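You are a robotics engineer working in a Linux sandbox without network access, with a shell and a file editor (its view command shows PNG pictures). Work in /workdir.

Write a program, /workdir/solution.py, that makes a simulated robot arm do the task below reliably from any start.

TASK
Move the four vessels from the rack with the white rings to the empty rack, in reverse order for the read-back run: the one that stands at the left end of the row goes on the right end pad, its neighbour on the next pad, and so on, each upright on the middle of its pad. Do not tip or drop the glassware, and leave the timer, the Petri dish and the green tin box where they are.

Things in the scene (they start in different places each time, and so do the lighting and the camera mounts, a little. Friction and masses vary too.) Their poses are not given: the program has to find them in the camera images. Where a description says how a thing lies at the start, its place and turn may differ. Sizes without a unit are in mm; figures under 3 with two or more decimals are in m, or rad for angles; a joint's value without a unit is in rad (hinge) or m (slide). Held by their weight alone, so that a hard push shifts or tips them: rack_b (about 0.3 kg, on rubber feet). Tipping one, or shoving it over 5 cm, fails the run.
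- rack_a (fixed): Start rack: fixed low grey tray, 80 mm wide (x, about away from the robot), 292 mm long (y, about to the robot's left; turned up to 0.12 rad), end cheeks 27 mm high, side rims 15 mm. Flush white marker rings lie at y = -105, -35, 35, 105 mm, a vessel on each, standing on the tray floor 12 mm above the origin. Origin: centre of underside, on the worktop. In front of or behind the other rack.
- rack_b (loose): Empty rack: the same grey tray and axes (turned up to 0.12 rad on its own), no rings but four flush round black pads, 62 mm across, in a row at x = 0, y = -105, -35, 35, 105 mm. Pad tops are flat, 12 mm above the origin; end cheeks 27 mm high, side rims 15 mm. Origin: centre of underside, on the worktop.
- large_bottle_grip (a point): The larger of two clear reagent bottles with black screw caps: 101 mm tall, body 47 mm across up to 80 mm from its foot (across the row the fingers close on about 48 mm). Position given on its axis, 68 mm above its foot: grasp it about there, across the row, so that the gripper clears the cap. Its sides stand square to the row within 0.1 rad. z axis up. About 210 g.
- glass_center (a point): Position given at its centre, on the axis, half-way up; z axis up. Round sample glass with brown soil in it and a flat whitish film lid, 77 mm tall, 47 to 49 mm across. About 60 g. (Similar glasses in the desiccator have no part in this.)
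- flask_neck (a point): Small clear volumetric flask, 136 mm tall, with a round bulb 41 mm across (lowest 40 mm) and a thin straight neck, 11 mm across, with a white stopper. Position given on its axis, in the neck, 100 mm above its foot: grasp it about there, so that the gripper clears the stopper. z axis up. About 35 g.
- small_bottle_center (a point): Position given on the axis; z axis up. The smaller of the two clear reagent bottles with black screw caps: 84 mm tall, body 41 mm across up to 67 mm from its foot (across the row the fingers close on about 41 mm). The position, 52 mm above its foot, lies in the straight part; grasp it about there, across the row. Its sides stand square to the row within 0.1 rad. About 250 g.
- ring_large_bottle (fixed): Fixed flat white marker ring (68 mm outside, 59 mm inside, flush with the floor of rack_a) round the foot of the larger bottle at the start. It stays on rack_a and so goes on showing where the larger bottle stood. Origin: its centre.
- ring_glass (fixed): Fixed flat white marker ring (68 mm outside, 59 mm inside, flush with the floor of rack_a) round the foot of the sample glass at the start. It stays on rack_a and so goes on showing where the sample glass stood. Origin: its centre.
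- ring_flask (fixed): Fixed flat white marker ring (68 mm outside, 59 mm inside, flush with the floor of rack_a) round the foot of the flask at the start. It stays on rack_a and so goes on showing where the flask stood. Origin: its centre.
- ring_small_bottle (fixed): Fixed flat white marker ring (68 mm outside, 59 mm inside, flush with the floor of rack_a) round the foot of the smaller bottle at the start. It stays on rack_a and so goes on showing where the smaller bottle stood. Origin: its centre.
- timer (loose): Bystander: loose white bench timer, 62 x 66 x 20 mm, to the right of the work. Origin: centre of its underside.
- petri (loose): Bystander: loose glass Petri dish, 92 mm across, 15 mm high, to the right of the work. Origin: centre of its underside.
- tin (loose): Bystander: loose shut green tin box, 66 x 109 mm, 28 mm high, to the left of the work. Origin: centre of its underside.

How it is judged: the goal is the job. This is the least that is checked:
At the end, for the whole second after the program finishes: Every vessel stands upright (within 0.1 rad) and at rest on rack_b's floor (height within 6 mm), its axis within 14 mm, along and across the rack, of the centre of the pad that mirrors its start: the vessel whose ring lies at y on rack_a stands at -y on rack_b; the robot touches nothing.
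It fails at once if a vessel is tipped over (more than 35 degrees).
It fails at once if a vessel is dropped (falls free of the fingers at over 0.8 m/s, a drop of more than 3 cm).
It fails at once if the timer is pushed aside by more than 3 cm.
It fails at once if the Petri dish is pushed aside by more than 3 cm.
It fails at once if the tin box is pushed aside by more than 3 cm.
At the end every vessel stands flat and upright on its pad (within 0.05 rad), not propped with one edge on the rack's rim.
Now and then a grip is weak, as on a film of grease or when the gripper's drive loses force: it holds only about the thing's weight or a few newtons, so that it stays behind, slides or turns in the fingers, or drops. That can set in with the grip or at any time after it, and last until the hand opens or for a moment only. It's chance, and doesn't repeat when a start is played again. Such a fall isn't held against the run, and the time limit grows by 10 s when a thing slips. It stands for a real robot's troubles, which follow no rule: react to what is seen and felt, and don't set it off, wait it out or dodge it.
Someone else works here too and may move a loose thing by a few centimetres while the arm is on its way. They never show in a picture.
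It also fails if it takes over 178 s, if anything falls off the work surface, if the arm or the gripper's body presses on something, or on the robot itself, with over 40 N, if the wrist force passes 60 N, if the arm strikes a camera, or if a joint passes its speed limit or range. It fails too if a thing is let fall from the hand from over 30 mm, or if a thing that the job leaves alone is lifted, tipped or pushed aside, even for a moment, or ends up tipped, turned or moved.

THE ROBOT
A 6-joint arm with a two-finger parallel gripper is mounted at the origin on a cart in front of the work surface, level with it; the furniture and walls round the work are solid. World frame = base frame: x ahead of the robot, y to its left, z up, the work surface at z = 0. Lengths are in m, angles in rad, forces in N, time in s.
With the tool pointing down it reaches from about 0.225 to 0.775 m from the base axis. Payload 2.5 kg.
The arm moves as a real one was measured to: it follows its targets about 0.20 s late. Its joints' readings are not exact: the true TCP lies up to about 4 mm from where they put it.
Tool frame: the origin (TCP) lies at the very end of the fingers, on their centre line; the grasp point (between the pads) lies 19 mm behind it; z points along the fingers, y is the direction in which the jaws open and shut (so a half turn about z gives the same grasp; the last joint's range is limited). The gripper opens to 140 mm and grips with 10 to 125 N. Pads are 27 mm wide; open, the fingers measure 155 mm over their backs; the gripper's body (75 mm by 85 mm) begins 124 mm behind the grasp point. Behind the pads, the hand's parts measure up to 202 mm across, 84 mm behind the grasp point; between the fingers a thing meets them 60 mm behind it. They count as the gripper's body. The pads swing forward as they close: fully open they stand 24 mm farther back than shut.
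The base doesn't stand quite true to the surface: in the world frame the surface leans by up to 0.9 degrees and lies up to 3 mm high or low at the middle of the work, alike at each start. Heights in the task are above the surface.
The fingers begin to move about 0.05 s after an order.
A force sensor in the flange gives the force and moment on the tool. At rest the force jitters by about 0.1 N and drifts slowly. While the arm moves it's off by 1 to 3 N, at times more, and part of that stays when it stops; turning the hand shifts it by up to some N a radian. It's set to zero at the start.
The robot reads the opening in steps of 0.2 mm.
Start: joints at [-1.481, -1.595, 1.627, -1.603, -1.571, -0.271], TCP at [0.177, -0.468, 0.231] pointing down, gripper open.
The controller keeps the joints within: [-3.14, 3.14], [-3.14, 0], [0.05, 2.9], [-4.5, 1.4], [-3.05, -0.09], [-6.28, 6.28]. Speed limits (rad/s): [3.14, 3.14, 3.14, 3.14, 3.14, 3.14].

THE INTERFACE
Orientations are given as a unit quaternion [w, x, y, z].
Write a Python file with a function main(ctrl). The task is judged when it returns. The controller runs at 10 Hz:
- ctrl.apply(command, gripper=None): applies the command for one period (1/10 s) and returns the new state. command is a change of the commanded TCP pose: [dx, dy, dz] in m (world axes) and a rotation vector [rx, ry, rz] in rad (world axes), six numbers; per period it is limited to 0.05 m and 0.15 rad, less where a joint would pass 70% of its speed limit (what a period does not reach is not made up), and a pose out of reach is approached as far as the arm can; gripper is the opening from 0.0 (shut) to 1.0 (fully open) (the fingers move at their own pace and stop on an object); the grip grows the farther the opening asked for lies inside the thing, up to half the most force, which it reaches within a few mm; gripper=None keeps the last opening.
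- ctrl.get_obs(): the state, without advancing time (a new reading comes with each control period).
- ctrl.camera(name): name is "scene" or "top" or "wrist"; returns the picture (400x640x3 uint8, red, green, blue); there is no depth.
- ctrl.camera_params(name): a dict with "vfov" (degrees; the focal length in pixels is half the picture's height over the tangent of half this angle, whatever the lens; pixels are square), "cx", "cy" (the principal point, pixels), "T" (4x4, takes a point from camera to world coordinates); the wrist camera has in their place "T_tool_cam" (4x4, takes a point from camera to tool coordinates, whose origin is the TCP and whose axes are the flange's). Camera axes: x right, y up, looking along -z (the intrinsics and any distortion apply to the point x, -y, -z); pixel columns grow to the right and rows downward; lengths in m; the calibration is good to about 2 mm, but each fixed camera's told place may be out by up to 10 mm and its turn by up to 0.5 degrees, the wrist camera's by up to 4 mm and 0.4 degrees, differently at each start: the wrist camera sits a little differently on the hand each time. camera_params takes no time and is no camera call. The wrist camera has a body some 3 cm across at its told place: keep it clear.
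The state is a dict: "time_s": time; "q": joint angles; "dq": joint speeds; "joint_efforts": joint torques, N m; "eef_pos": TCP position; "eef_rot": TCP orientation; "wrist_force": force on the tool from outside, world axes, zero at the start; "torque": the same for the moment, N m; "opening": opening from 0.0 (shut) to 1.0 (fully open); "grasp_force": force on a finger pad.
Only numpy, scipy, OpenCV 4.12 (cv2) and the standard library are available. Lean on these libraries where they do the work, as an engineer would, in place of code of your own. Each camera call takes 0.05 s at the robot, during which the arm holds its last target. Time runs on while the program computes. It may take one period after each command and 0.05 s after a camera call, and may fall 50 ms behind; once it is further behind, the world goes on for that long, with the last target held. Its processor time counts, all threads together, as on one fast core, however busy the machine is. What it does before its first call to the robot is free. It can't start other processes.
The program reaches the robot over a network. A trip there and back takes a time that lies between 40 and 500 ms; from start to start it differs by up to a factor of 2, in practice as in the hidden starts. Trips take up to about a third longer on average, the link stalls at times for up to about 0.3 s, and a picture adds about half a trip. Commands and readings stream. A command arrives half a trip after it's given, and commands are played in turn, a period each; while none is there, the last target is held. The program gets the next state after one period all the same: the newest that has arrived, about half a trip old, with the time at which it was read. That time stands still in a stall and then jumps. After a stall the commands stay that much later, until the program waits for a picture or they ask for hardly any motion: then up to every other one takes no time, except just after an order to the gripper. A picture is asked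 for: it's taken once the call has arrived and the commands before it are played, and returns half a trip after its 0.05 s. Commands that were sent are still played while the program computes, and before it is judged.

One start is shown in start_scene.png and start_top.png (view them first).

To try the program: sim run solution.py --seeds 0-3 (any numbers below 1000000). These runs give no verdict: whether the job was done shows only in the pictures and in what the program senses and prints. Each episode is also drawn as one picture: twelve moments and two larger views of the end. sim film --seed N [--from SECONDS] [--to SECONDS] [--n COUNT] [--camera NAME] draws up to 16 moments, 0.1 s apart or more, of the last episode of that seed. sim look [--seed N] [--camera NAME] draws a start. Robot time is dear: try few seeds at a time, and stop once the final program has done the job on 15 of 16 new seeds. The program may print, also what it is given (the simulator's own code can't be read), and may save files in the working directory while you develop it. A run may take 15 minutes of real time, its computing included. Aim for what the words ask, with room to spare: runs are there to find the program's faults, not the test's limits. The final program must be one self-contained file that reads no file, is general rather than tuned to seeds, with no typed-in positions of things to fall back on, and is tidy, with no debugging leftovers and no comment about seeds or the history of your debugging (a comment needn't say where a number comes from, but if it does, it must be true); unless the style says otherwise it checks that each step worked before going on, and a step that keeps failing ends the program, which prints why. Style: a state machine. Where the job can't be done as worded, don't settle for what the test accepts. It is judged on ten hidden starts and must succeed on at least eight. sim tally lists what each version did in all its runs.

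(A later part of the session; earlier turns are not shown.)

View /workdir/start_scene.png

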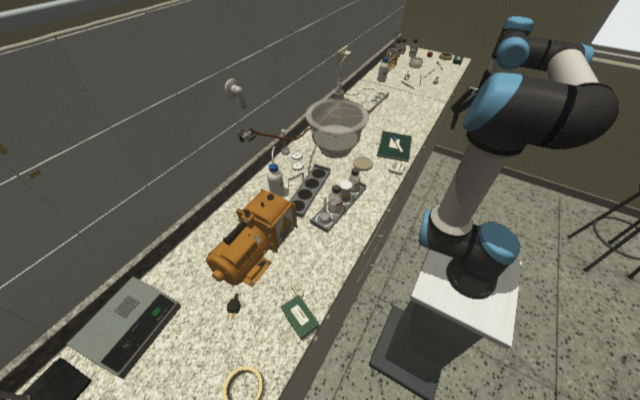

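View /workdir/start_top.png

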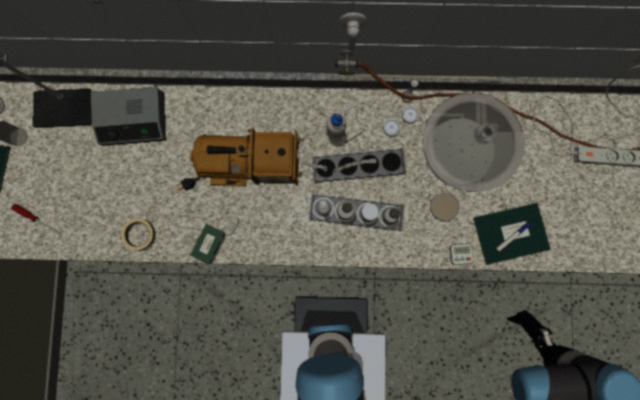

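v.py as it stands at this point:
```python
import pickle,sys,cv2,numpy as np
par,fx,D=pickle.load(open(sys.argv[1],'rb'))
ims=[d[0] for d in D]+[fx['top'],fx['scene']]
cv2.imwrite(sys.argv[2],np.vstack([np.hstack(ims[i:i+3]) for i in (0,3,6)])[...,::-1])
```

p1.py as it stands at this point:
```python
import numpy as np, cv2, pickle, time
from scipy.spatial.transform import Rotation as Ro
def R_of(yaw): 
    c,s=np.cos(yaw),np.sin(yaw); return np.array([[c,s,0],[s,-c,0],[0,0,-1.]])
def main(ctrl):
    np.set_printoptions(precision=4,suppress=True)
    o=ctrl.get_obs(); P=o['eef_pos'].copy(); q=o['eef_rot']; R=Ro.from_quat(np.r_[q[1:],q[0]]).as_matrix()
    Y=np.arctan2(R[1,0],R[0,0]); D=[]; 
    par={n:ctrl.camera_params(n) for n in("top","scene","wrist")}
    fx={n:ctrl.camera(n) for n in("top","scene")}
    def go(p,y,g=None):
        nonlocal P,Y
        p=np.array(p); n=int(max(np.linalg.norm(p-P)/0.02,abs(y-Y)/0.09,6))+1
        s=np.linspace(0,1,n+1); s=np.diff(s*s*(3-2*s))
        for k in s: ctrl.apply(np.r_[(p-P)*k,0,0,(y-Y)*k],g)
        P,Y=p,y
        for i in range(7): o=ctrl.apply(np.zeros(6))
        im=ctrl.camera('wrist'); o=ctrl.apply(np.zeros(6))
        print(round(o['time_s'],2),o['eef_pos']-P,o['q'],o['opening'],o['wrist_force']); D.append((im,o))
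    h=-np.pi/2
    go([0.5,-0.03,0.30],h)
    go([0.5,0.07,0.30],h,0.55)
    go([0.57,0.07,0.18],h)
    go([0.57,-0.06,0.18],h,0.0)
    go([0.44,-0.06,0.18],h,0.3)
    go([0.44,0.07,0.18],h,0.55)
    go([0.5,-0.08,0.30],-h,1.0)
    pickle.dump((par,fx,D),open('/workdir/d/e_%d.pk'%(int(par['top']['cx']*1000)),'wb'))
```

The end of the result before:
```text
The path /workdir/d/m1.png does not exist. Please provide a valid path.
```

```bash
cd /workdir; mv d/e_322594.pk d/e2.pk; cat > g.py <<'E'
import pickle,numpy as np,cv2
from scipy.spatial.transform import Rotation as Ro
np.set_printoptions(precision=4,suppress=True)
par,fx,D=pickle.load(open('d/e2.pk','rb'))
print(par)
def T(o):
    M=np.eye(4);q=o['eef_rot'];M[:3,:3]=Ro.from_quat(np.r_[q[1:],q[0]]).as_matrix();M[:3,3]=o['eef_pos'];return M@par['wrist']['T_tool_cam']
def ray(i,u,v):
    if isinstance(i,str): p=par[i];M=p['T']
    else: p=par['wrist'];M=T(D[i][1])
    f=200/np.tan(np.radians(p['vfov']/2)); d=M[:3,:3]@[(u-p['cx'])/f,-(v-p['cy'])/f,-1];return M[:3,3],d/np.linalg.norm(d)
def tri(*ob):
    A=np.zeros((3,3));b=np.zeros(3)
    for o in ob:
        c,d=ray(*o);Q=np.eye(3)-np.outer(d,d);A+=Q;b+=Q@c
    x=np.linalg.solve(A,b);return x,[round(np.linalg.norm(np.cross(x-ray(*o)[0],ray(*o)[1])),4) for o in ob]
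print('hose end',tri((1,818-640,137),(2,1492-1280,154),(6,424,98)))
print('hose2 end',tri((1,810-640,162),(2,1484-1280,184),(6,446,68)))
print('pump corner',tri((0,238,268),(1,875-640,207),(2,1551-1280,233),(5,1440-1280,233)))
print('wash',tri((0,45,221),(1,30,132),(6,578,103)))
print('lid',tri((0,307,260),(1,947-640,186),(2,1658-1280,212),(6,299,42)))
print('stopper',tri((0,323,92),(3,423,127),(4,881-640,124),(6,281,231)))
print('cap L',tri((0,316,159),(1,957-640,65),(2,1691-1280,41),(3,402,213),(6,287,167)))
print('cap S',tri((0,311,214),(1,950-640,130),(2,1673-1280,137),(3,385,282),(6,294,104)))
print('des knob',tri(('top',1113-640,121),('scene',1608-1280,88)))
print('des rim',tri(('top',1100-640,131),('scene',1606-1280,110)))
c=[cv2.resize(D[i][0][:300,150:480],None,fx=2.8,fy=2.8,interpolation=cv2.INTER_CUBIC) for i in (0,4)]
cv2.imwrite('d/m.png',np.hstack(c)[...,::-1])
E
python3 g.py
```

View /workdir/d/m.png

```text
{'top': {'vfov': 48.89792003252931, 'cx': 322.59452602991774, 'cy': 200.5058286968671, 'T': array([[-0.03  ,  0.9948, -0.0977,  0.4069],
       [-0.9995, -0.0294,  0.007 ,  0.0395],
       [ 0.0041,  0.0979,  0.9952,  1.4291],
       [ 0.    ,  0.    ,  0.    ,  1.    ]])}, 'scene': {'vfov': 69.65206254514403, 'cx': 323.410888159425, 'cy': 198.99054705293693, 'T': array([[-0.8922,  0.331 , -0.3073,  0.2119],
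       [-0.4516, -0.6543,  0.6066,  0.6451],
       [-0.0003,  0.68  ,  0.7333,  0.8406],
       [ 0.    ,  0.    ,  0.    ,  1.    ]])}, 'wrist': {'vfov': 59.338286988231715, 'cx': 319.9076246355341, 'cy': 195.6619174228519, 'T_tool_cam': array([[-0.0011,  0.9729,  0.2311,  0.0771],
       [ 1.    ,  0.0009,  0.0011,  0.0207],
       [ 0.0009,  0.2311, -0.9729, -0.2236],
       [ 0.    ,  0.    ,  0.    ,  1.    ]])}}
hose end (array([0.6103, 0.0132, 0.2033]), [np.float64(0.0028), np.float64(0.0028), np.float64(0.0043)])
hose2 end (array([0.6366, 0.0413, 0.1615]), [np.float64(0.0021), np.float64(0.0052), np.float64(0.007)])
pump corner (array([0.608 , 0.1312, 0.0123]), [np.float64(0.0009), np.float64(0.0006), np.float64(0.0008), np.float64(0.0004)])
wash (array([0.7823, 0.0092, 0.1537]), [np.float64(0.0004), np.float64(0.0035), np.float64(0.0033)])
lid (array([0.4967, 0.0779, 0.1025]), [np.float64(0.0003), np.float64(0.003), np.float64(0.0019), np.float64(0.0044)])
stopper (array([ 0.4764, -0.1285,  0.1538]), [np.float64(0.0014), np.float64(0.0018), np.float64(0.0019), np.float64(0.0025)])
cap L (array([ 0.4836, -0.058 ,  0.1335]), [np.float64(0.0015), np.float64(0.0027), np.float64(0.0013), np.float64(0.0007), np.float64(0.0046)])
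cap S (array([0.4911, 0.0105, 0.1181]), [np.float64(0.0015), np.float64(0.002), np.float64(0.0018), np.float64(0.0011), np.float64(0.0044)])
des knob (array([ 0.715 , -0.3778,  0.2842]), [np.float64(0.0057), np.float64(0.0057)])
des rim (array([ 0.717 , -0.3728,  0.1859]), [np.float64(0.002), np.float64(0.002)])
```

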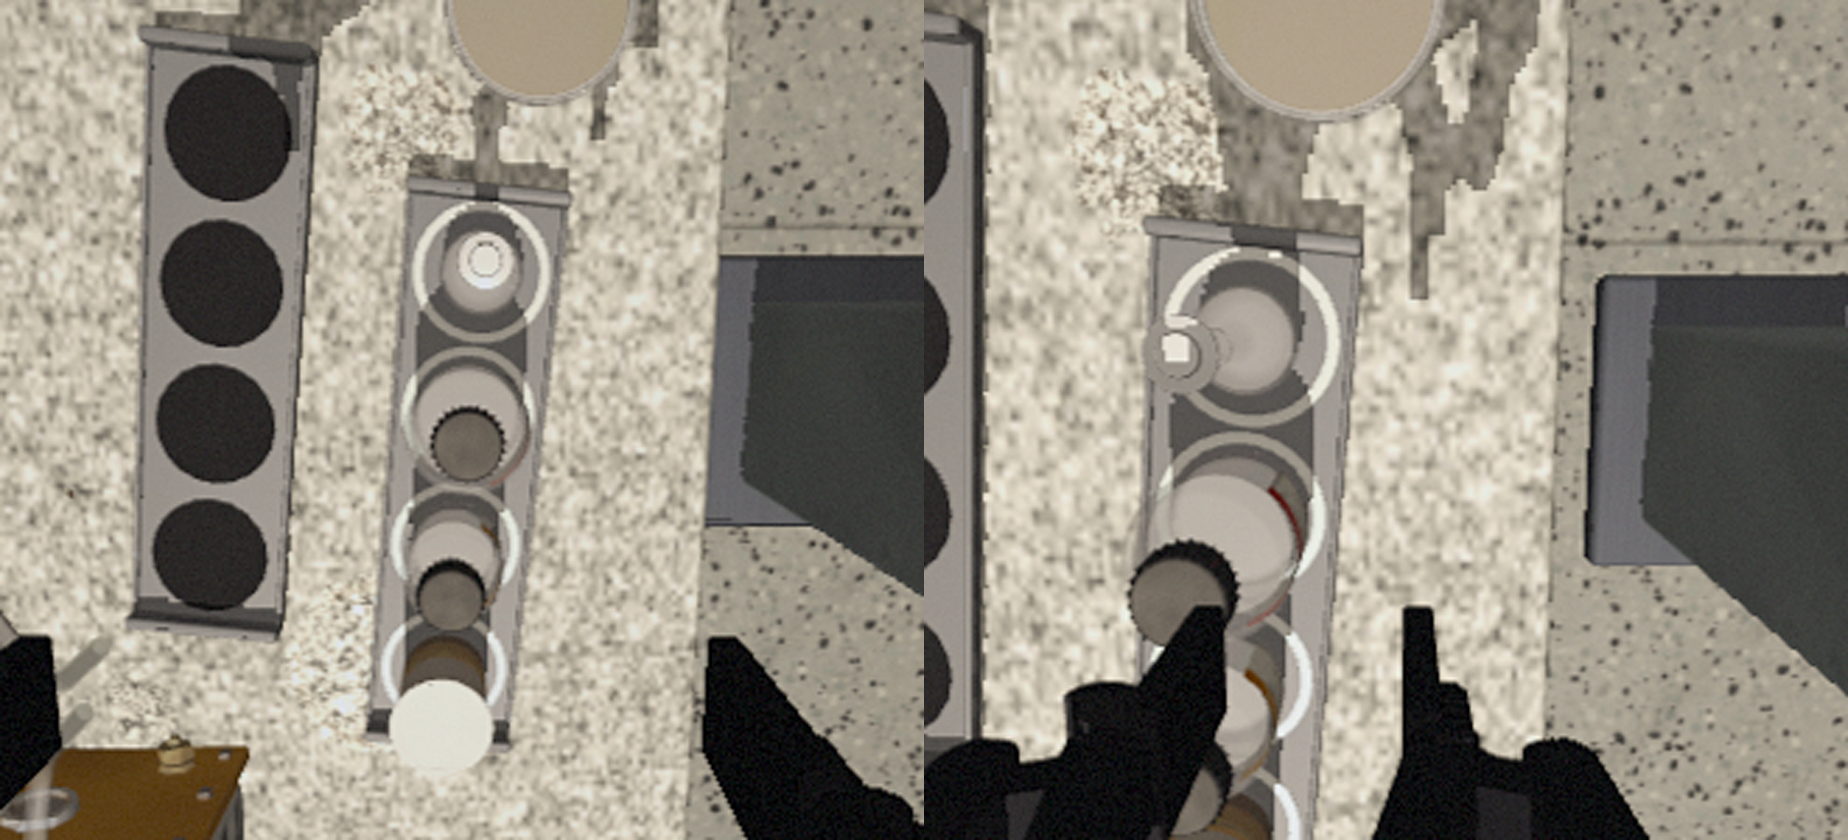

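```bash
cd /workdir; python3 - <<'E'
s=open('p1.py').read()
a=s.index("    h=-np.pi/2")
s=s[:a]+'''    h=-np.pi/2
    D.append((ctrl.camera('wrist'),o))
    go([0.53,-0.04,0.32],h)
    go([0.53,0.08,0.32],h)
    go([0.47,0.04,0.22],h,0.55)
    go([0.56,-0.05,0.22],h,0.3)
    go([0.5,-0.02,0.32],h+1.5,1.0)
    go([0.53,-0.09,0.32],-h,1.0)
    n='/workdir/d/f_%d.pk'%(int(par['top']['T'][2,3]*1e5)); print(n)
    pickle.dump((par,fx,D),open(n,'wb'))
'''
s=s.replace("print(round(o['time_s'],2),o['eef_pos']-P,o['q'],o['opening'],o['wrist_force']); ","")
open('p1.py','w').write(s)
E
sim run p1.py --seeds 3-7
cat > v.py <<'E'
import pickle,sys,cv2,numpy as np,glob
rows=[]
for f in sorted(glob.glob('d/f_*.pk')):
    par,fx,D=pickle.load(open(f,'rb'))
    rows.append(np.hstack([D[i][0] for i in (0,1,3)]))
cv2.imwrite('d/m.png',np.vstack(rows)[...,::-1])
E
python3 v.py
```

View /workdir/d/m.png

```text
seed 3: ran (18.64 s)
  peaks (forces smoothed over 0.04 s; joint_speed as a share of its limit): {'wrist_N': 1.11, 'joint_speed': 0.43}; upsets: ['rack_b was moved 25 mm at 8.0 s']
  printed:
    /workdir/d/f_142324.pk
seed 4: ran (17.61 s)
  peaks (forces smoothed over 0.04 s; joint_speed as a share of its limit): {'wrist_N': 1.11, 'joint_speed': 0.43}
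  printed:
    /workdir/d/f_139059.pk
seed 5: ran (19.0 s)
  peaks (forces smoothed over 0.04 s; joint_speed as a share of its limit): {'wrist_N': 1.11, 'joint_speed': 0.43}
  printed:
    /workdir/d/f_142164.pk
seed 6: ran (18.74 s)
  peaks (forces smoothed over 0.04 s; joint_speed as a share of its limit): {'wrist_N': 1.11, 'joint_speed': 0.43}
  printed:
    /workdir/d/f_142563.pk
seed 7: ran (18.04 s)
  peaks (forces smoothed over 0.04 s; joint_speed as a share of its limit): {'wrist_N': 1.09, 'joint_speed': 0.43}
  printed:
    /workdir/d/f_139338.pk
seed 3 drawn, picture: /workdir/pics/film_8_3.png
seed 4 drawn, picture: /workdir/pics/film_8_4.png
seed 5 drawn, picture: /workdir/pics/film_8_5.png
seed 6 drawn, picture: /workdir/pics/film_8_6.png
seed 7 drawn, picture: /workdir/pics/film_8_7.png
5 run
```

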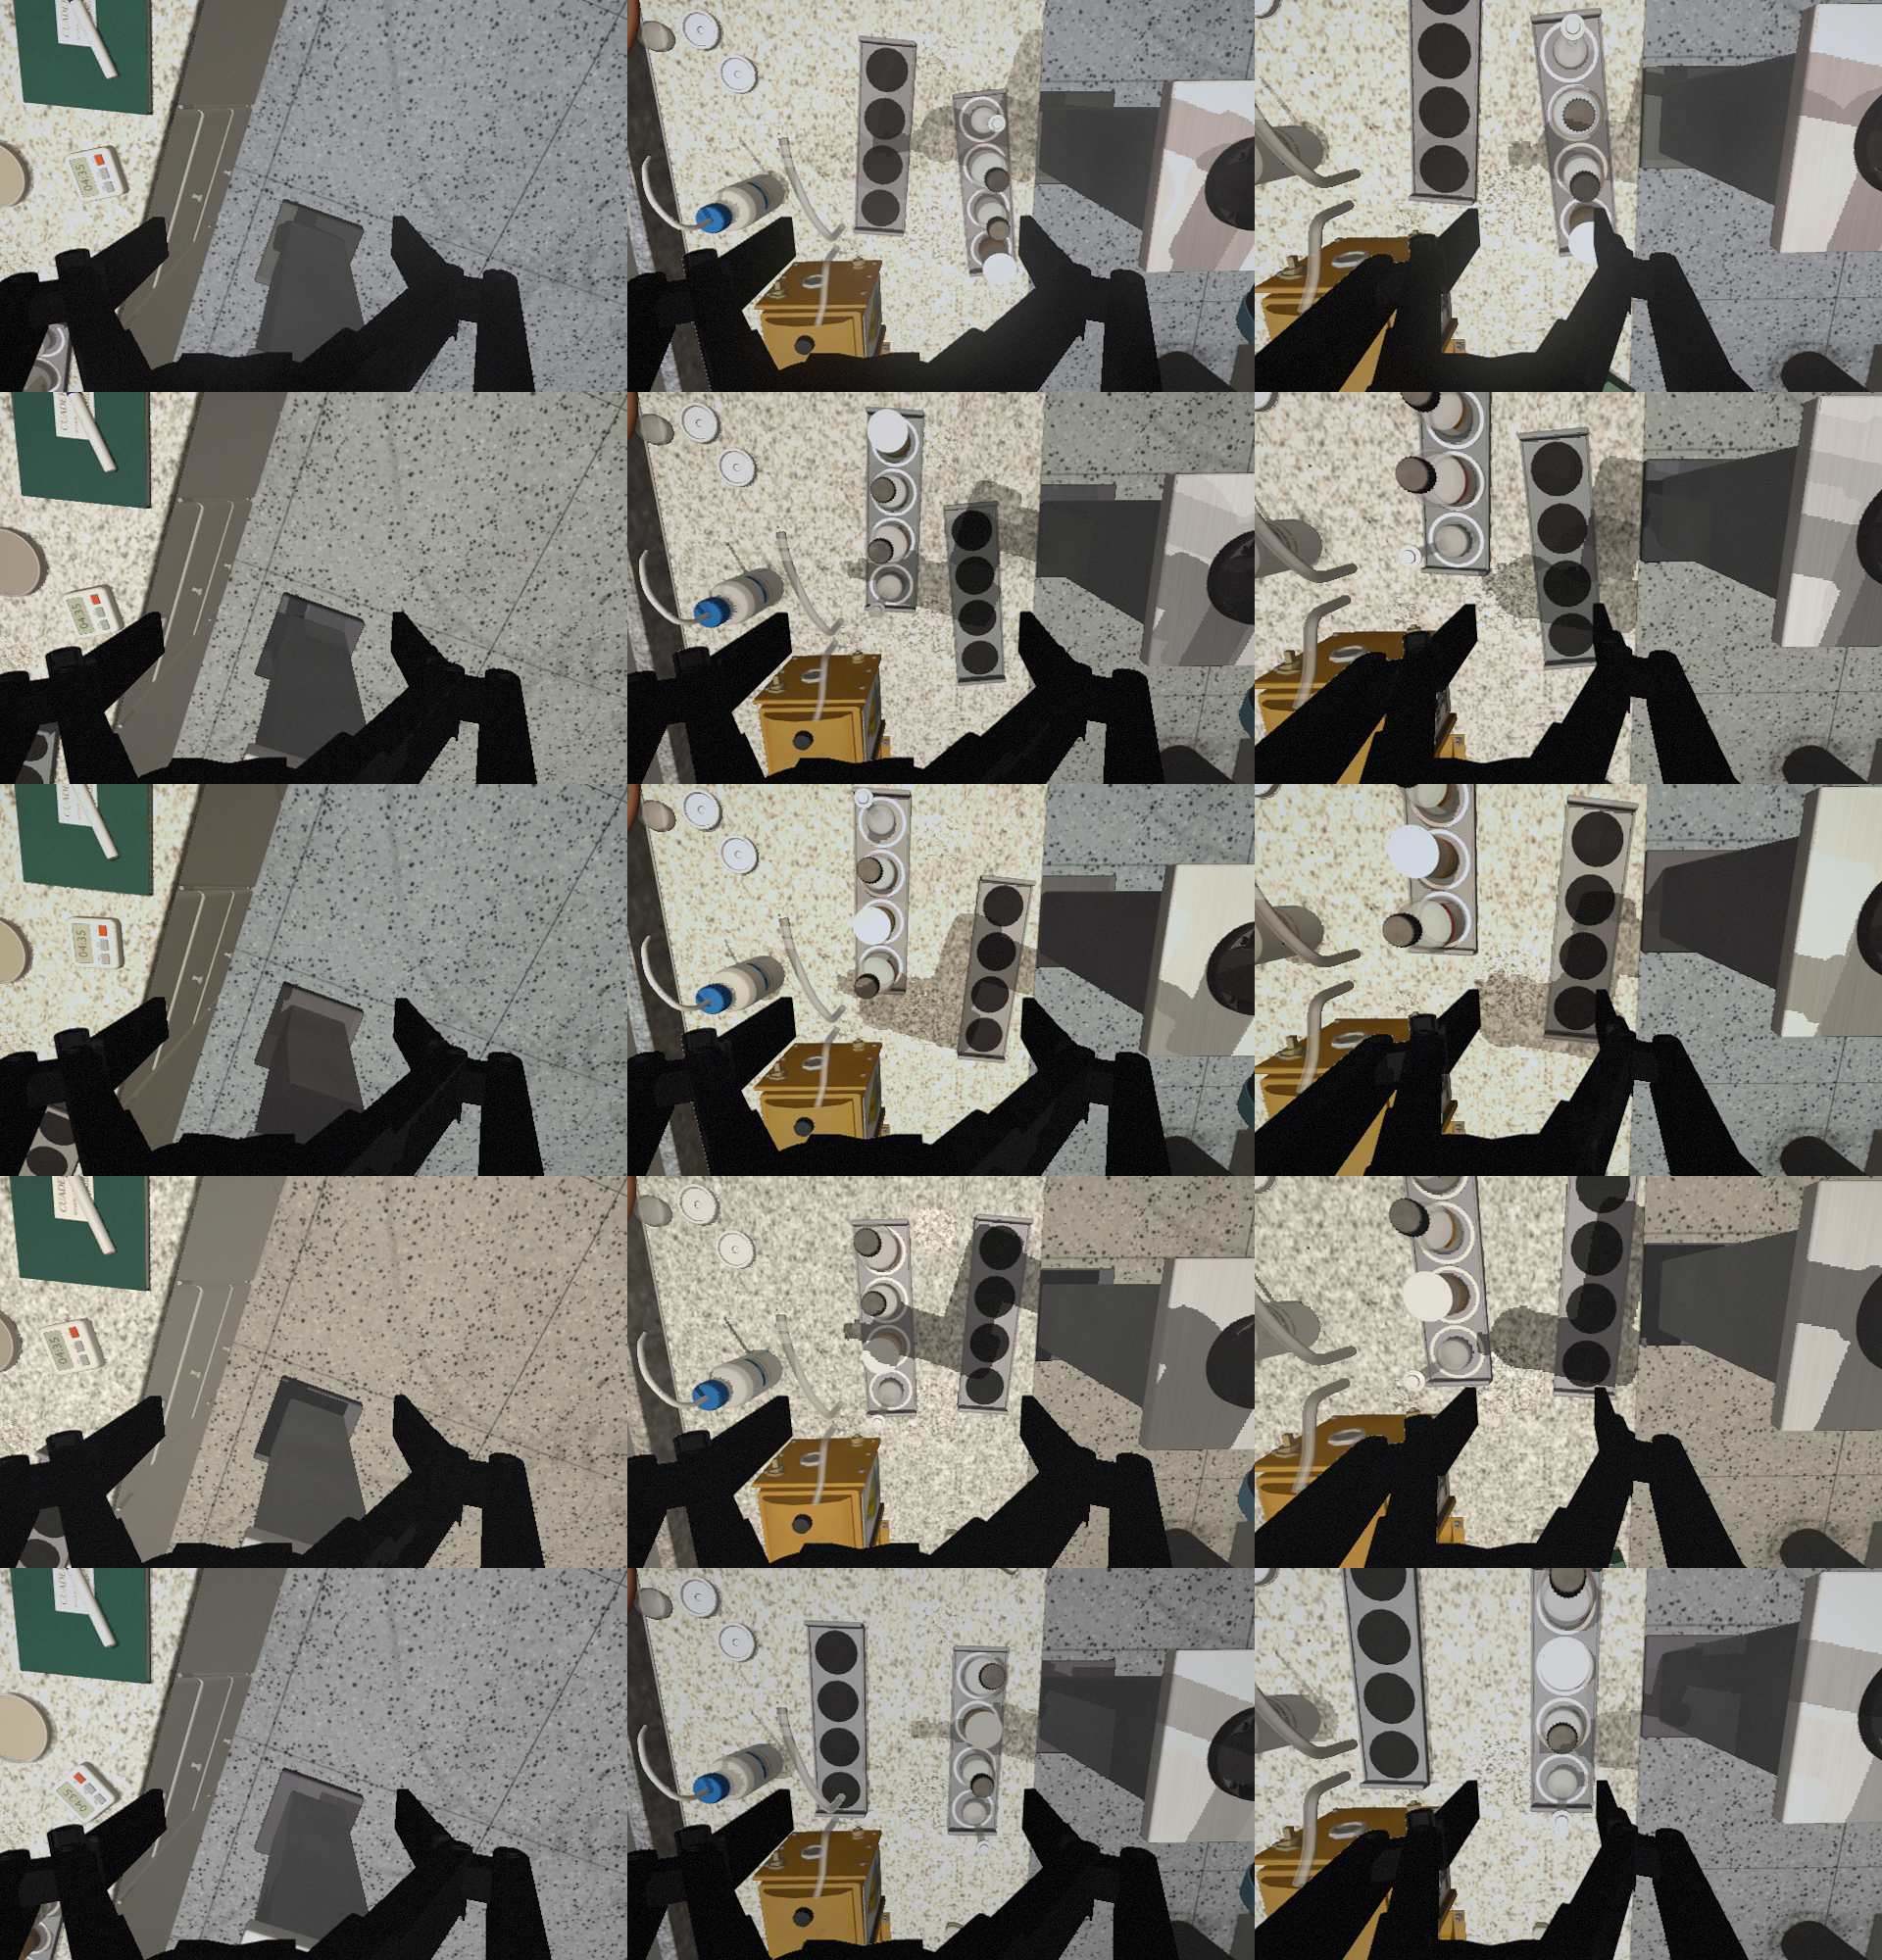

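```bash
cd /workdir; cat > vis.py <<'E'
import numpy as np, cv2
from scipy.ndimage import map_coordinates
from scipy.optimize import least_squares
from scipy.spatial.transform import Rotation
SLOTS=np.array([-0.105,-0.035,0.035,0.105]); FLOOR=0.012
PAD=((0.031,1),); RING=((0.0295,1),(0.034,-1))
def pose(o):
    M=np.eye(4);M[:3,:3]=Rotation.from_quat(o['eef_rot'],scalar_first=True).as_matrix();M[:3,3]=o['eef_pos'];return M
class View:
    def __init__(s,image,par,T,k1=0):
        s.image=image; s.T=np.array(T); s.f=image.shape[0]/2/np.tan(np.radians(par['vfov'])/2); s.c=np.array([par['cx'],par['cy']]); s.k1=k1
        s.grey=cv2.cvtColor(image,cv2.COLOR_RGB2GRAY).astype(np.float32)
        s.tone=np.log(cv2.GaussianBlur(s.grey,(0,0),0.7)+25)
    def project(s,P):
        c=(P-s.T[:3,3])@s.T[:3,:3]
        n=c[...,:2]*[1,-1]/-c[...,2:]
        return s.c+s.f*n*(1+s.k1*(n*n).sum(-1,keepdims=True))
    def plan(s,lo,shape,z,step):
        q=np.array([[0,0],[1,0],[1,1],[0,1]])*np.array(shape[::-1],float)
        px=s.project(np.c_[lo+q[:,::-1]*step,np.full(4,z)])
        H=cv2.getPerspectiveTransform(q.astype('f4'),px.astype('f4'))
        return cv2.warpPerspective(s.tone,H,shape[::-1],flags=cv2.INTER_LINEAR|cv2.WARP_INVERSE_MAP,borderMode=cv2.BORDER_REPLICATE)
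def circle_map(view,centre,half,z,edges,step,soft=0.04):
    n=np.round(np.array(half)/step).astype(int); m=int(max(r for r,_ in edges)/step)+3
    im=view.plan(centre-(n+m)*step,tuple(2*(n+m)+1),z,step)
    px=(view.T[2,3]-z)/view.f/step
    gx=cv2.Sobel(im,-1,0,1,scale=px/8); gy=cv2.Sobel(im,-1,1,0,scale=px/8)
    g=np.sqrt(gx*gx+gy*gy+soft**2); gx/=g; gy/=g
    X,Y=np.mgrid[-m:m+1,-m:m+1]; R=np.hypot(X,Y)+1e-6; X=X/R; Y=Y/R
    w=sum(p*np.exp(-.5*((R-r/step)/0.7)**2) for r,p in edges); w/=abs(w).sum()
    S=cv2.filter2D(gx,-1,w*X)+cv2.filter2D(gy,-1,w*Y)
    return S[m:-m,m:-m]
def slots(r): return r[:2]+SLOTS[:,None]*[-np.sin(r[2]),np.cos(r[2])]
def search_rack(S,centre,step,yaws):
    best=(-1,)
    for a in yaws:
        d=slots(np.array([0,0,a]))/step
        tot=sum(cv2.warpAffine(S,np.float32([[1,0,-y],[0,1,-x]]),S.shape[::-1]) for x,y in d)/4
        i=np.unravel_index(tot.argmax(),tot.shape)
        if tot[i]>best[0]: best=(tot[i],np.r_[centre+(np.array(i)-np.array(S.shape)//2)*step,a])
    return best
ANG=np.linspace(0,2*np.pi,48,endpoint=False); UNIT=np.c_[np.cos(ANG),np.sin(ANG),0*ANG]
def rack_points(r,z,edges):
    C=np.c_[slots(r),np.full(4,z)]
    P=np.concatenate([(C[:,None]+rad*UNIT).reshape(-1,3) for rad,_ in edges])
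    N=np.concatenate([np.tile(p*UNIT,(4,1)) for _,p in edges])
    return P,N
def find_edges(view,P,N,reach,least=4):
    p=view.project(P); t=view.project(P+1e-4*np.cross(N,[0,0,1.]))-p
    n=t[:,::-1]*[1,-1]; n/=np.linalg.norm(n,axis=1,keepdims=True)
    n*=np.sign(((view.project(P+1e-4*N)-p)*n).sum(1))[:,None]
    d=np.arange(-reach-.5,reach+.51,.25)
    q=p[:,None]+d[:,None]*n[:,None]
    g=cv2.GaussianBlur(view.grey,(0,0),.7)
    v=map_coordinates(g,[q[...,1],q[...,0]],order=1,cval=np.nan)
    s=v[:,4:]-v[:,:-4]; ok=np.isfinite(s).all(1); s=np.nan_to_num(s)
    i=s.argmax(1); ok&=(i>0)&(i<s.shape[1]-1)&(s.max(1)>least)
    w=np.clip(s-0.6*s.max(1,keepdims=True),0,None)*(abs(np.arange(s.shape[1])-i[:,None])<6)
    off=(w*d[2:-2]).sum(1)/(w.sum(1)+1e-9)
    return p+off[:,None]*n,n,ok
E
cat > ba.py <<'E'
from vis import *
import pickle,glob,time
np.set_printoptions(precision=4,suppress=True,linewidth=200)
out={}
for f in sorted(glob.glob('d/f_*.pk')):
    par,fx,D=pickle.load(open(f,'rb'))
    top=View(fx['top'],par['top'],par['top']['T']); c=np.array([.5,0]); ya=np.arange(-.16,.161,.02)
    t=time.time()
    sb,B=search_rack(circle_map(top,c,(.3,.45),FLOOR,PAD,.003),c,.003,ya)
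    sa,A=search_rack(circle_map(top,c,(.3,.45),FLOOR,((.027,1),(.036,-1)),.003),c,.003,ya)
    print(f,sb,B,sa,A,time.time()-t)
    TC=par['wrist']['T_tool_cam']
    V=[View(im,par['wrist'],pose(o)@TC) for im,o in D[1:]]
    obs=[];Bs=[]
    for k,v in enumerate(V):
        for nm,r0,E in(('A',A,RING),('B',B,PAD)):
            s,r=search_rack(circle_map(v,r0[:2],(.07,.17),FLOOR,E,.0015),r0[:2],.0015,r0[2]+np.arange(-.08,.081,.01))
            x=np.r_[r,FLOOR]
            for reach in (3,2,1.5):
                e,n,ok=find_edges(v,*rack_points(x,x[3],E),reach)
                fun=lambda x:((v.project(rack_points(x,x[3],E)[0])-e)*n).sum(1)[ok]
                x=least_squares(fun,x,loss='cauchy',f_scale=.3,x_scale=.001).x
            if k in(0,5) or 0:print('  ',k,nm,round(s,2),x,ok.sum(),np.median(abs(fun(x))).round(2))
            obs.append((k,nm,e,n,ok,E,x))
    moved=np.linalg.norm(obs[1][6][:2]-obs[7][6][:2])>.008
    if moved: obs=[o for o in obs if o[1]=='A' or o[0]>=3]
    def fun(x,fix):
        dT=np.eye(4);dT[:3,:3]=Rotation.from_rotvec(x[3:6]).as_matrix()@TC[:3,:3];dT[:3,3]=TC[:3,3]+x[:3]
        res=[]
        for k,nm,e,n,ok,E,_ in obs:
            v=V[k];v.T=pose(D[k+1][1])@dT;v.k1=x[15]*fix;v.f=351.06*(1+x[16]*fix);v.c=np.array([par['wrist']['cx'],par['wrist']['cy']])-.5*(1-fix)*0+x[17:19]*fix
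            r=x[6:9] if nm=='A' else x[9:12]
            P=rack_points(r,0,E)[0];P[:,2]=FLOOR+x[12]+x[13]*(P[:,0]-.53)+x[14]*P[:,1]
            res.append(((v.project(P)-e)*n).sum(1)[ok])
        return np.r_[np.concatenate(res),x[:3]/.004*.3,x[15:19]*[1,1,.3,.3]]
    for fix in(0,1):
        x=np.r_[np.zeros(6),obs[0][6][:3],obs[-1][6][:3],np.zeros(7)]
        x=least_squares(fun,x,args=(fix,),loss='cauchy',f_scale=.3,x_scale='jac').x
        print(' cam',x[:6]*1e3,'plane',x[12:15]*1e3,'k,f,c',x[15:],np.median(abs(fun(x,fix))).round(3))
        out[f,fix]=x
pickle.dump(out,open('d/ba.pk','wb'))
E
python3 ba.py
```

```text
d/f_139059.pk 0.95090806 [ 0.584 -0.069 -0.1  ] 0.32676348 [0.425 0.003 0.08 ] 0.057553768157958984
   0 A 0.56 [0.4381 0.0009 0.1027 0.0122] 279 0.18
   0 B 0.94 [ 0.5982 -0.0696 -0.0879  0.0129] 192 0.16
   5 A 0.62 [ 0.434  -0.0003  0.1014  0.0124] 299 0.16
   5 B 0.94 [ 0.5938 -0.0711 -0.0862  0.0134] 192 0.16
 cam [-3.1787  0.0502 -0.0855 -4.3661  6.8653  6.374 ] plane [-0.2624  2.4374 -8.265 ] k,f,c [0. 0. 0. 0.] 0.189
 cam [-3.3795 -0.0452 -0.094  -2.7602  4.8524  6.5661] plane [ 2.6988  3.4452 -7.1173] k,f,c [-0.0037 -0.0059 -0.6565  0.391 ] 0.188
d/f_139338.pk 0.9518964 [0.455 0.027 0.08 ] 0.44489068 [ 0.581 -0.099 -0.06 ] 0.05550670623779297
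   0 A 0.61 [ 0.5823 -0.0964 -0.0586  0.0186] 313 0.18
   0 B 0.95 [0.4545 0.0301 0.0823 0.0135] 192 0.22
   5 A 0.58 [ 0.5777 -0.1012 -0.059   0.0202] 309 0.19
   5 B 0.87 [0.4499 0.0248 0.0781 0.013 ] 170 0.25
 cam [-2.7335  1.3076 -0.0361 -2.2822  9.5309  6.4402] plane [  3.6966  28.8766 -12.885 ] k,f,c [0. 0. 0. 0.] 0.237
 cam [-2.9454  0.8898 -0.0312  1.8266  3.8499  6.914 ] plane [ 5.6251 29.3456 -9.4811] k,f,c [-0.008  -0.0041 -1.7759  1.8779] 0.234
d/f_142164.pk 0.9453958 [ 0.425  0.006 -0.12 ] 0.31209776 [ 0.593 -0.111 -0.04 ] 0.05414891242980957
   0 A 0.54 [ 0.5992 -0.1117 -0.0516  0.0175] 306 0.16
   0 B 0.93 [ 0.4273  0.0056 -0.1119  0.0092] 192 0.23
   5 A 0.52 [ 0.5985 -0.1067 -0.0518  0.018 ] 292 0.22
   5 B 0.9 [ 0.4264  0.0097 -0.1125  0.0098] 181 0.27
 cam [-4.7412 -1.4297 -0.0497 -3.3042  4.3771  0.152 ] plane [ 1.461  28.6624 -9.5951] k,f,c [0. 0. 0. 0.] 0.226
 cam [-5.4279 -1.92   -0.0483  0.8192 -7.3921  0.5227] plane [ 5.2193 30.5429 -6.6179] k,f,c [-0.0187 -0.0072 -1.8513  4.0835] 0.21
d/f_142324.pk 0.9558948 [ 0.428 -0.078 -0.08 ] 0.49627587 [ 0.587 -0.072  0.02 ] 0.054186344146728516
   0 A 0.55 [ 0.5928 -0.0618  0.0244  0.0193] 322 0.2
   0 B 0.94 [ 0.432  -0.0665 -0.0817  0.0144] 189 0.26
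   5 A 0.54 [ 0.5874 -0.064   0.0244  0.0201] 316 0.19
   5 B 0.95 [ 0.414  -0.0478 -0.0837  0.0155] 192 0.24
 cam [-2.3223 -1.1305 -0.176  -7.3735  6.5012  2.8251] plane [  4.7145  21.8675 -13.1164] k,f,c [0. 0. 0. 0.] 0.201
 cam [-2.7169 -1.7254 -0.1325 -2.9334  0.4545  3.303 ] plane [  6.9548  23.0541 -11.5326] k,f,c [-0.0087 -0.0043 -2.063   2.1081] 0.195
d/f_142563.pk 0.8448414 [ 0.662 -0.054 -0.04 ] 0.30189246 [ 0.452 -0.021 -0.02 ] 0.052188873291015625
   0 A 0.53 [ 0.4558 -0.0156 -0.0291  0.0181] 293 0.21
   0 B 0.93 [ 0.6668 -0.0484 -0.0345  0.0189] 189 0.23
   5 A 0.56 [ 0.4533 -0.0191 -0.0285  0.0182] 305 0.18
   5 B 0.86 [ 0.664  -0.0523 -0.0336  0.0189] 180 0.23
 cam [-1.6791 -1.3586 -0.0584 -5.2599  6.3091  4.6567] plane [  5.9249  -0.6695 -13.6728] k,f,c [0. 0. 0. 0.] 0.211
 cam [-2.2503 -1.4435 -0.0558 -4.9517  2.5806  4.7387] plane [  9.2501   0.5339 -11.2726] k,f,c [-0.0041 -0.0074 -0.1739  1.1778] 0.206
```

```bash
cd /workdir; cat > ba2.py <<'E'
from vis import *
import pickle,glob,time
np.set_printoptions(precision=4,suppress=True,linewidth=200)
def fingers(half=.07,z=-.024,xe=.0135):
    P=[];N=[]
    for s in(-1,1):
        for x in np.linspace(-.004,.011,8): P.append([x,s*half,z]);N.append([0,-s,0])
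        for y in np.linspace(.0015,.005,8): P.append([xe,s*(half+y),z]);N.append([1,0,0])
    return np.array(P),np.array(N,float)
def calib(im,pw):
    TC=pw['T_tool_cam'];v=View(im,pw,TC);P,N=fingers()
    g=np.arange(-.008,.0081,.0005);d=np.stack(np.meshgrid(g,g,[0]),-1).reshape(-1,1,3)
    def tone(Q):
        p=v.project(Q);return map_coordinates(v.tone,[p[...,1],p[...,0]],order=1)
    sc=np.minimum(tone(P+d+.001*N)-tone(P+d-.001*N),.6).mean(1);x=d[sc.argmax(),0]
    for reach in(3,2):
        e,n,ok=find_edges(v,P+x,N,reach)
        fun=lambda x:((v.project(P+x)-e)*n).sum(1)[ok]
        x=least_squares(fun,x,loss='cauchy',f_scale=.3,x_scale=.001).x
    return -x,sc.max(),np.median(abs(fun(x))),ok.sum()
for f in sorted(glob.glob('d/f_*.pk')):
    par,fx,D=pickle.load(open(f,'rb'))
    top=View(fx['top'],par['top'],par['top']['T']); c=np.array([.5,0]); ya=np.arange(-.16,.161,.02)
    sb,B=search_rack(circle_map(top,c,(.3,.45),FLOOR,PAD,.003),c,.003,ya)
    sa,A=search_rack(circle_map(top,c,(.3,.45),FLOOR,((.027,1),(.036,-1)),.003),c,.003,ya)
    TC=par['wrist']['T_tool_cam']
    print(f)
    for k in(0,1,2,5):
        r=calib(D[k][0],par['wrist']);print('  fing',r[0]*1e3,r[1:],D[k][1]['opening'])
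    V=[View(im,par['wrist'],pose(o)@TC) for im,o in D[1:]]
    obs=[]
    for k,v in enumerate(V):
        for nm,r0,E in(('A',A,RING),('B',B,PAD)):
            s,r=search_rack(circle_map(v,r0[:2],(.07,.17),FLOOR,E,.0015),r0[:2],.0015,r0[2]+np.arange(-.08,.081,.01))
            x=np.r_[r,FLOOR]
            for reach in (3,2,1.5):
                e,n,ok=find_edges(v,*rack_points(x,x[3],E),reach)
                fun=lambda x:((v.project(rack_points(x,x[3],E)[0])-e)*n).sum(1)[ok]
                x=least_squares(fun,x,loss='cauchy',f_scale=.3,x_scale=.001).x
            obs.append((k,nm,e,n,ok,E,x))
    moved=np.linalg.norm(obs[1][6][:2]-obs[7][6][:2])>.008
    if moved: obs=[o for o in obs if o[1]=='A' or o[0]>=3]
    def mk(x):
        dT=np.eye(4);dT[:3,:3]=Rotation.from_rotvec(x[3:6]).as_matrix()@TC[:3,:3];dT[:3,3]=TC[:3,3]+x[:3];return dT
    def fun(x,fix):
        dT=mk(x);res=[]
        for k,nm,e,n,ok,E,_ in obs:
            v=V[k];v.T=pose(D[k+1][1])@dT;v.k1=x[15]*fix;v.f=351.06*(1+x[16]*fix)
            r=x[6:9] if nm=='A' else x[9:12]
            E=((.0295+x[17],1),(.034+x[18],-1)) if nm=='A' else ((.031+x[19],1),)
            P=rack_points(r,0,E)[0];P[:,2]=FLOOR+x[12]+x[13]*(P[:,0]-.53)+x[14]*P[:,1]
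            res.append(((v.project(P)-e)*n).sum(1)[ok])
        return np.r_[np.concatenate(res),x[:3]/.004*.3,x[15:17]]
    for fix in(0,1):
        x=np.r_[np.zeros(6),obs[0][6][:3],obs[-1][6][:3],np.zeros(8)]
        x=least_squares(fun,x,args=(fix,),loss='cauchy',f_scale=.3,x_scale='jac').x
        print(' cam',x[:6]*1e3,'plane',x[12:15]*1e3,'k,f,r',x[15:],np.median(abs(fun(x,fix))).round(3))
        # equivalent shift for a point on the tool axis
        for z in(-.024,.05,.15):
            Q=np.array([0,0,z,1]);q=(TC@np.linalg.inv(mk(x))@Q)[:3];print('     eq',z,((Q[:3]-q)*1e3).round(1),end='')
        print()
E
python3 ba2.py
```

```text
d/f_139059.pk
  fing [-0.7094  1.2133 -2.025 ] (np.float32(0.6), np.float64(0.2061798432602225), np.int64(32)) 1.0006857142857142
  fing [-0.3548  1.2103 -2.1197] (np.float32(0.6), np.float64(0.09094955437358862), np.int64(32)) 1.0006857142857142
  fing [-0.3408  1.2522 -1.9203] (np.float32(0.5979905), np.float64(0.13058778801108), np.int64(32)) 1.0006857142857142
  fing [-0.9186  1.2112 -2.1762] (np.float32(0.59847647), np.float64(0.13507429649852332), np.int64(32)) 0.9992642857142858
 cam [-3.2013 -0.2082 -0.1336 -4.8327  6.874   6.3456] plane [ 0.2155  7.2629 -9.7282] k,f,r [ 0.     -0.     -0.0002  0.     -0.0003] 0.157
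     eq -0.024 [-1.7  0.3  0.5]     eq 0.05 [-1.2  0.6  0.5]     eq 0.15 [-0.5  1.1  0.5]
 cam [-3.2052 -0.3233 -0.1533 -5.0606  6.1494  6.2198] plane [  1.9066   7.3892 -10.2109] k,f,r [-0.0047 -0.0028 -0.0002  0.     -0.0003] 0.153
     eq -0.024 [-1.8  0.2  0.4]     eq 0.05 [-1.4  0.6  0.4]     eq 0.15 [-0.8  1.1  0.4]
d/f_139338.pk
  fing [0.4364 2.0342 1.9159] (np.float32(0.59622157), np.float64(0.14484396765284424), np.int64(32)) 1.0006857142857142
  fing [0.561  2.1027 1.8849] (np.float32(0.5988465), np.float64(0.15972711440082774), np.int64(32)) 1.0006857142857142
  fing [0.9376 2.1315 2.0193] (np.float32(0.6), np.float64(0.1495441683393598), np.int64(32)) 1.0006857142857142
  fing [0.6025 2.1005 1.8638] (np.float32(0.59743595), np.float64(0.1502880632313257), np.int64(32)) 0.9992642857142858
 cam [-2.4996  0.9871  0.0235 -2.8986  9.0198  6.5479] plane [  4.1901  18.9721 -12.6069] k,f,r [ 0.     -0.     -0.0002 -0.     -0.0004] 0.173
     eq -0.024 [-0.6  1.1  0.8]     eq 0.05 [0.1 1.3 0.8]     eq 0.15 [1.  1.6 0.8]
 cam [-2.7008  0.9282  0.0234 -3.0137  8.3019  6.4693] plane [  6.7007  18.9597 -11.7517] k,f,r [-0.0033 -0.0049 -0.0002 -0.     -0.0004] 0.171
     eq -0.024 [-0.9  1.   0.7]     eq 0.05 [-0.3  1.3  0.7]     eq 0.15 [0.5 1.6 0.7]
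d/f_142164.pk
  fing [-2.4222  0.2448 -0.8026] (np.float32(0.6), np.float64(0.18796104230466248), np.int64(31)) 1.0006857142857142
  fing [-2.8225  0.1479 -0.6355] (np.float32(0.6), np.float64(0.10772501135840373), np.int64(32)) 1.0006857142857142
  fing [-2.8749  0.2022 -0.4324] (np.float32(0.6), np.float64(0.1488163216633402), np.int64(32)) 1.0006857142857142
  fing [-2.7614  0.1622 -0.6877] (np.float32(0.6), np.float64(0.1318659683890882), np.int64(32)) 0.9992642857142858
 cam [-4.6877 -1.653  -0.2054 -3.7197  4.1965 -0.0456] plane [  2.1834  18.0187 -11.1418] k,f,r [-0.      0.     -0.0002 -0.     -0.0004] 0.158
     eq -0.024 [-3.9 -0.9  0.2]     eq 0.05 [-3.5 -0.6  0.2]     eq 0.15 [-3.1 -0.3  0.2]
 cam [-4.7961 -1.6896 -0.208  -3.7972  3.3843 -0.1199] plane [  4.4582  17.5498 -11.3704] k,f,r [-0.0042 -0.0042 -0.0002 -0.     -0.0004] 0.154
     eq -0.024 [-4.1 -0.9  0.1]     eq 0.05 [-3.9 -0.6  0.1]     eq 0.15 [-3.5 -0.3  0.1]
d/f_142324.pk
  fing [0.0462 1.2938 2.6942] (np.float32(0.54082006), np.float64(0.2344239307068533), np.int64(32)) 1.0006857142857142
  fing [-0.0047  1.2735  2.7687] (np.float32(0.5755011), np.float64(0.04993193323429164), np.int64(32)) 1.0006857142857142
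  fing [0.0292 1.3427 2.9834] (np.float32(0.52308404), np.float64(0.17213482478840525), np.int64(32)) 1.0006857142857142
  fing [0.0661 1.3771 2.6158] (np.float32(0.43050307), np.float64(0.1067263522876312), np.int64(30)) 0.9992642857142858
 cam [-2.4803 -1.3973 -0.196  -7.9386  6.7053  3.1488] plane [  5.2127  13.0246 -11.9473] k,f,r [-0.     -0.     -0.0001  0.     -0.0004] 0.165
     eq -0.024 [-1.1 -0.1  0.5]     eq 0.05 [-0.6  0.5  0.5]     eq 0.15 [0.1 1.3 0.5]
 cam [-2.5808 -1.5233 -0.1885 -8.1944  6.3504  2.9617] plane [  6.4142  12.6607 -11.9299] k,f,r [-0.0015 -0.0024 -0.0001  0.     -0.0004] 0.164
     eq -0.024 [-1.3 -0.1  0.5]     eq 0.05 [-0.8  0.5  0.5]     eq 0.15 [-0.1  1.3  0.5]
d/f_142563.pk
  fing [ 15.76    21.9438 -41.2209] (np.float32(0.42806977), np.float64(0.0006552023025316622), np.int64(24)) 1.0006857142857142
  fing [0.4096 0.0763 3.9387] (np.float32(0.4519965), np.float64(0.05785501653059244), np.int64(32)) 1.0006857142857142
  fing [ 1.5919 -0.7948  0.4401] (np.float32(0.4606881), np.float64(0.16693395209837328), np.int64(26)) 1.0006857142857142
  fing [  5185.9338   7310.6082 -15717.0923] (np.float32(0.4511799), np.float64(0.053773202133786), np.int64(32)) 0.9992642857142858
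 cam [-1.692  -1.54    0.0267 -5.521   6.2998  4.3469] plane [  6.2058   6.9677 -10.6835] k,f,r [ 0.     -0.     -0.0002  0.     -0.0004] 0.157
     eq -0.024 [-0.4 -0.8  0.6]     eq 0.05 [ 0.1 -0.4  0.6]     eq 0.15 [0.7 0.2 0.6]
 cam [-1.7996 -1.5976  0.0312 -5.6317  6.0279  4.2979] plane [  7.2587   6.8143 -10.4665] k,f,r [-0.001  -0.0021 -0.0002  0.     -0.0004] 0.158
     eq -0.024 [-0.5 -0.8  0.6]     eq 0.05 [-0.1 -0.4  0.6]     eq 0.15 [0.5 0.2 0.6]
```

```bash
cd /workdir; cat > vs.py <<'E'
exec(open('ba2.py').read().split("for f in sorted")[0])
ba=pickle.load(open('d/ba.pk','rb'))
def grads(v):
    v.gx=cv2.Sobel(v.tone,-1,1,0,scale=1/8);v.gy=cv2.Sobel(v.tone,-1,0,1,scale=1/8)
def circ(v,C,r,soft=.025):
    P=C[:,None]+r*UNIT;p=v.project(P);t=np.roll(p[0],-1,0)-np.roll(p[0],1,0);t/=np.linalg.norm(t,axis=1,keepdims=True)
    m=p.astype('f4');gx=cv2.remap(v.gx,m,None,cv2.INTER_LINEAR);gy=cv2.remap(v.gy,m,None,cv2.INTER_LINEAR)
    a=gx*t[:,0]+gy*t[:,1];b=gx*t[:,1]-gy*t[:,0]
    return ((b*b-a*a)/(a*a+b*b+soft**2)).mean(1)
rows=[]
for f in sorted(glob.glob('d/f_*.pk')):
    par,fx,D=pickle.load(open(f,'rb'));x=ba[f,0];TC=par['wrist']['T_tool_cam']
    dT=np.eye(4);dT[:3,:3]=Rotation.from_rotvec(x[3:6]).as_matrix()@TC[:3,:3];dT[:3,3]=TC[:3,3]+x[:3]
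    V=[View(im,par['wrist'],pose(o)@dT) for im,o in D[1:]];[grads(v) for v in V]
    g=np.arange(-.004,.0041,.001);d=np.stack(np.meshgrid(g,g),-1).reshape(-1,2)
    row=[]
    for c in slots(x[6:9]):
        z0=FLOOR+x[12]+x[13]*(c[0]-.53)+x[14]*c[1]
        H=np.arange(0.004,.146,.002);R=np.arange(.004,.029,.0005)
        C=np.array([[*(c+e),z0+h] for h in H for e in d])
        S=np.array([sum(circ(v,C,r) for v in V).reshape(len(H),-1)/len(V) for r in R])
        M=S.max(2);from scipy.ndimage import maximum_filter
        pk=np.argwhere(M==maximum_filter(M,(5,9)));pk=sorted(pk,key=lambda i:-M[tuple(i)])[:4]
        print(f[-9:-3],' | '.join('h%3.0f r%4.1f s%.2f d%s'%(H[j]*1e3,R[i]*1e3,M[i,j],(d[S[i,j].argmax()]*1e3).round().astype(int)) for i,j in pk))
E
python3 vs.py
```

```text
139059 h  4 r28.5 s0.82 d[0 0] | h 18 r18.0 s0.82 d[-1  1] | h132 r 9.5 s0.74 d[-2  2] | h136 r 4.5 s0.49 d[-2  2]
139059 h112 r15.5 s0.88 d[-1  1] | h  8 r24.5 s0.59 d[0 0] | h  4 r27.5 s0.58 d[ 2 -2] | h 70 r28.0 s0.57 d[2 0]
139059 h 92 r16.0 s0.84 d[-1  2] | h 96 r13.5 s0.78 d[-3  4] | h  8 r28.5 s0.60 d[1 0] | h  8 r20.5 s0.57 d[0 1]
139059 h  4 r28.5 s0.43 d[ 1 -1] | h 76 r23.5 s0.42 d[-1  0] | h  6 r25.0 s0.38 d[-2 -4] | h  4 r19.0 s0.27 d[ 4 -3]
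139338 h 74 r24.0 s0.50 d[-1  0] | h 12 r28.5 s0.37 d[-1  3] | h 56 r27.5 s0.35 d[ 0 -1] | h 34 r28.5 s0.34 d[-3  4]
139338 h 90 r16.0 s0.70 d[0 0] | h  4 r28.5 s0.69 d[0 0] | h 36 r28.5 s0.64 d[-2  3] | h 38 r25.0 s0.62 d[ 1 -4]
139338 h114 r15.5 s0.90 d[-1  2] | h 46 r26.0 s0.65 d[1 2] | h 46 r24.5 s0.64 d[-2  2] | h  4 r28.0 s0.62 d[ 0 -2]
139338 h  4 r28.5 s0.84 d[-1  0] | h 18 r18.0 s0.77 d[0 0] | h132 r 9.5 s0.65 d[-2  1] | h  4 r24.0 s0.64 d[-4  4]
142164 h  8 r28.5 s0.53 d[-1  2] | h 16 r17.5 s0.51 d[-1 -1] | h  4 r25.5 s0.43 d[4 1] | h 22 r21.0 s0.42 d[-3 -3]
142164 h 92 r16.0 s0.61 d[-1  1] | h 16 r28.5 s0.60 d[-1  1] | h 40 r25.0 s0.57 d[-1 -3] | h102 r13.5 s0.55 d[0 2]
142164 h 76 r24.0 s0.72 d[-1  0] | h 56 r28.5 s0.58 d[-1  1] | h 10 r28.5 s0.50 d[ 4 -4] | h 28 r28.5 s0.50 d[ 2 -3]
142164 h112 r16.0 s0.78 d[-2  2] | h124 r14.0 s0.76 d[-4  1] | h  4 r28.0 s0.61 d[-1 -2] | h 52 r27.5 s0.61 d[1 2]
142324 h118 r15.5 s0.61 d[-2  3] | h126 r13.5 s0.55 d[-1  4] | h  8 r28.5 s0.43 d[-1  2] | h  4 r27.0 s0.43 d[1 3]
142324 h 98 r15.5 s0.87 d[-1  1] | h  4 r28.5 s0.64 d[-1  1] | h 38 r28.5 s0.64 d[-3  2] | h 44 r25.0 s0.63 d[ 2 -2]
142324 h 76 r24.0 s0.64 d[-1  0] | h 64 r28.0 s0.57 d[-2  0] | h 22 r28.5 s0.52 d[-2 -4] | h  4 r28.5 s0.50 d[-2 -1]
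142324 h  4 r28.5 s0.75 d[ 0 -1] | h130 r 9.5 s0.64 d[-2  2] | h 20 r17.0 s0.64 d[-1  0] | h  6 r21.5 s0.63 d[0 1]
142563 h110 r16.0 s0.79 d[-2  2] | h118 r13.5 s0.69 d[-3  2] | h  4 r28.5 s0.55 d[2 1] | h 48 r25.5 s0.54 d[-1  1]
142563 h 74 r24.0 s0.73 d[-1  0] | h 56 r28.5 s0.62 d[0 0] | h 58 r18.0 s0.28 d[4 0] | h144 r13.5 s0.13 d[ 3 -2]
142563 h 94 r16.0 s0.85 d[0 1] | h 98 r14.0 s0.81 d[-2  1] | h  4 r28.5 s0.63 d[ 1 -1] | h 46 r24.0 s0.58 d[-1  1]
142563 h 16 r17.5 s0.73 d[-1  1] | h  8 r28.5 s0.71 d[ 1 -2] | h132 r 7.0 s0.42 d[-2  2] | h126 r 8.5 s0.40 d[-2  3]
```

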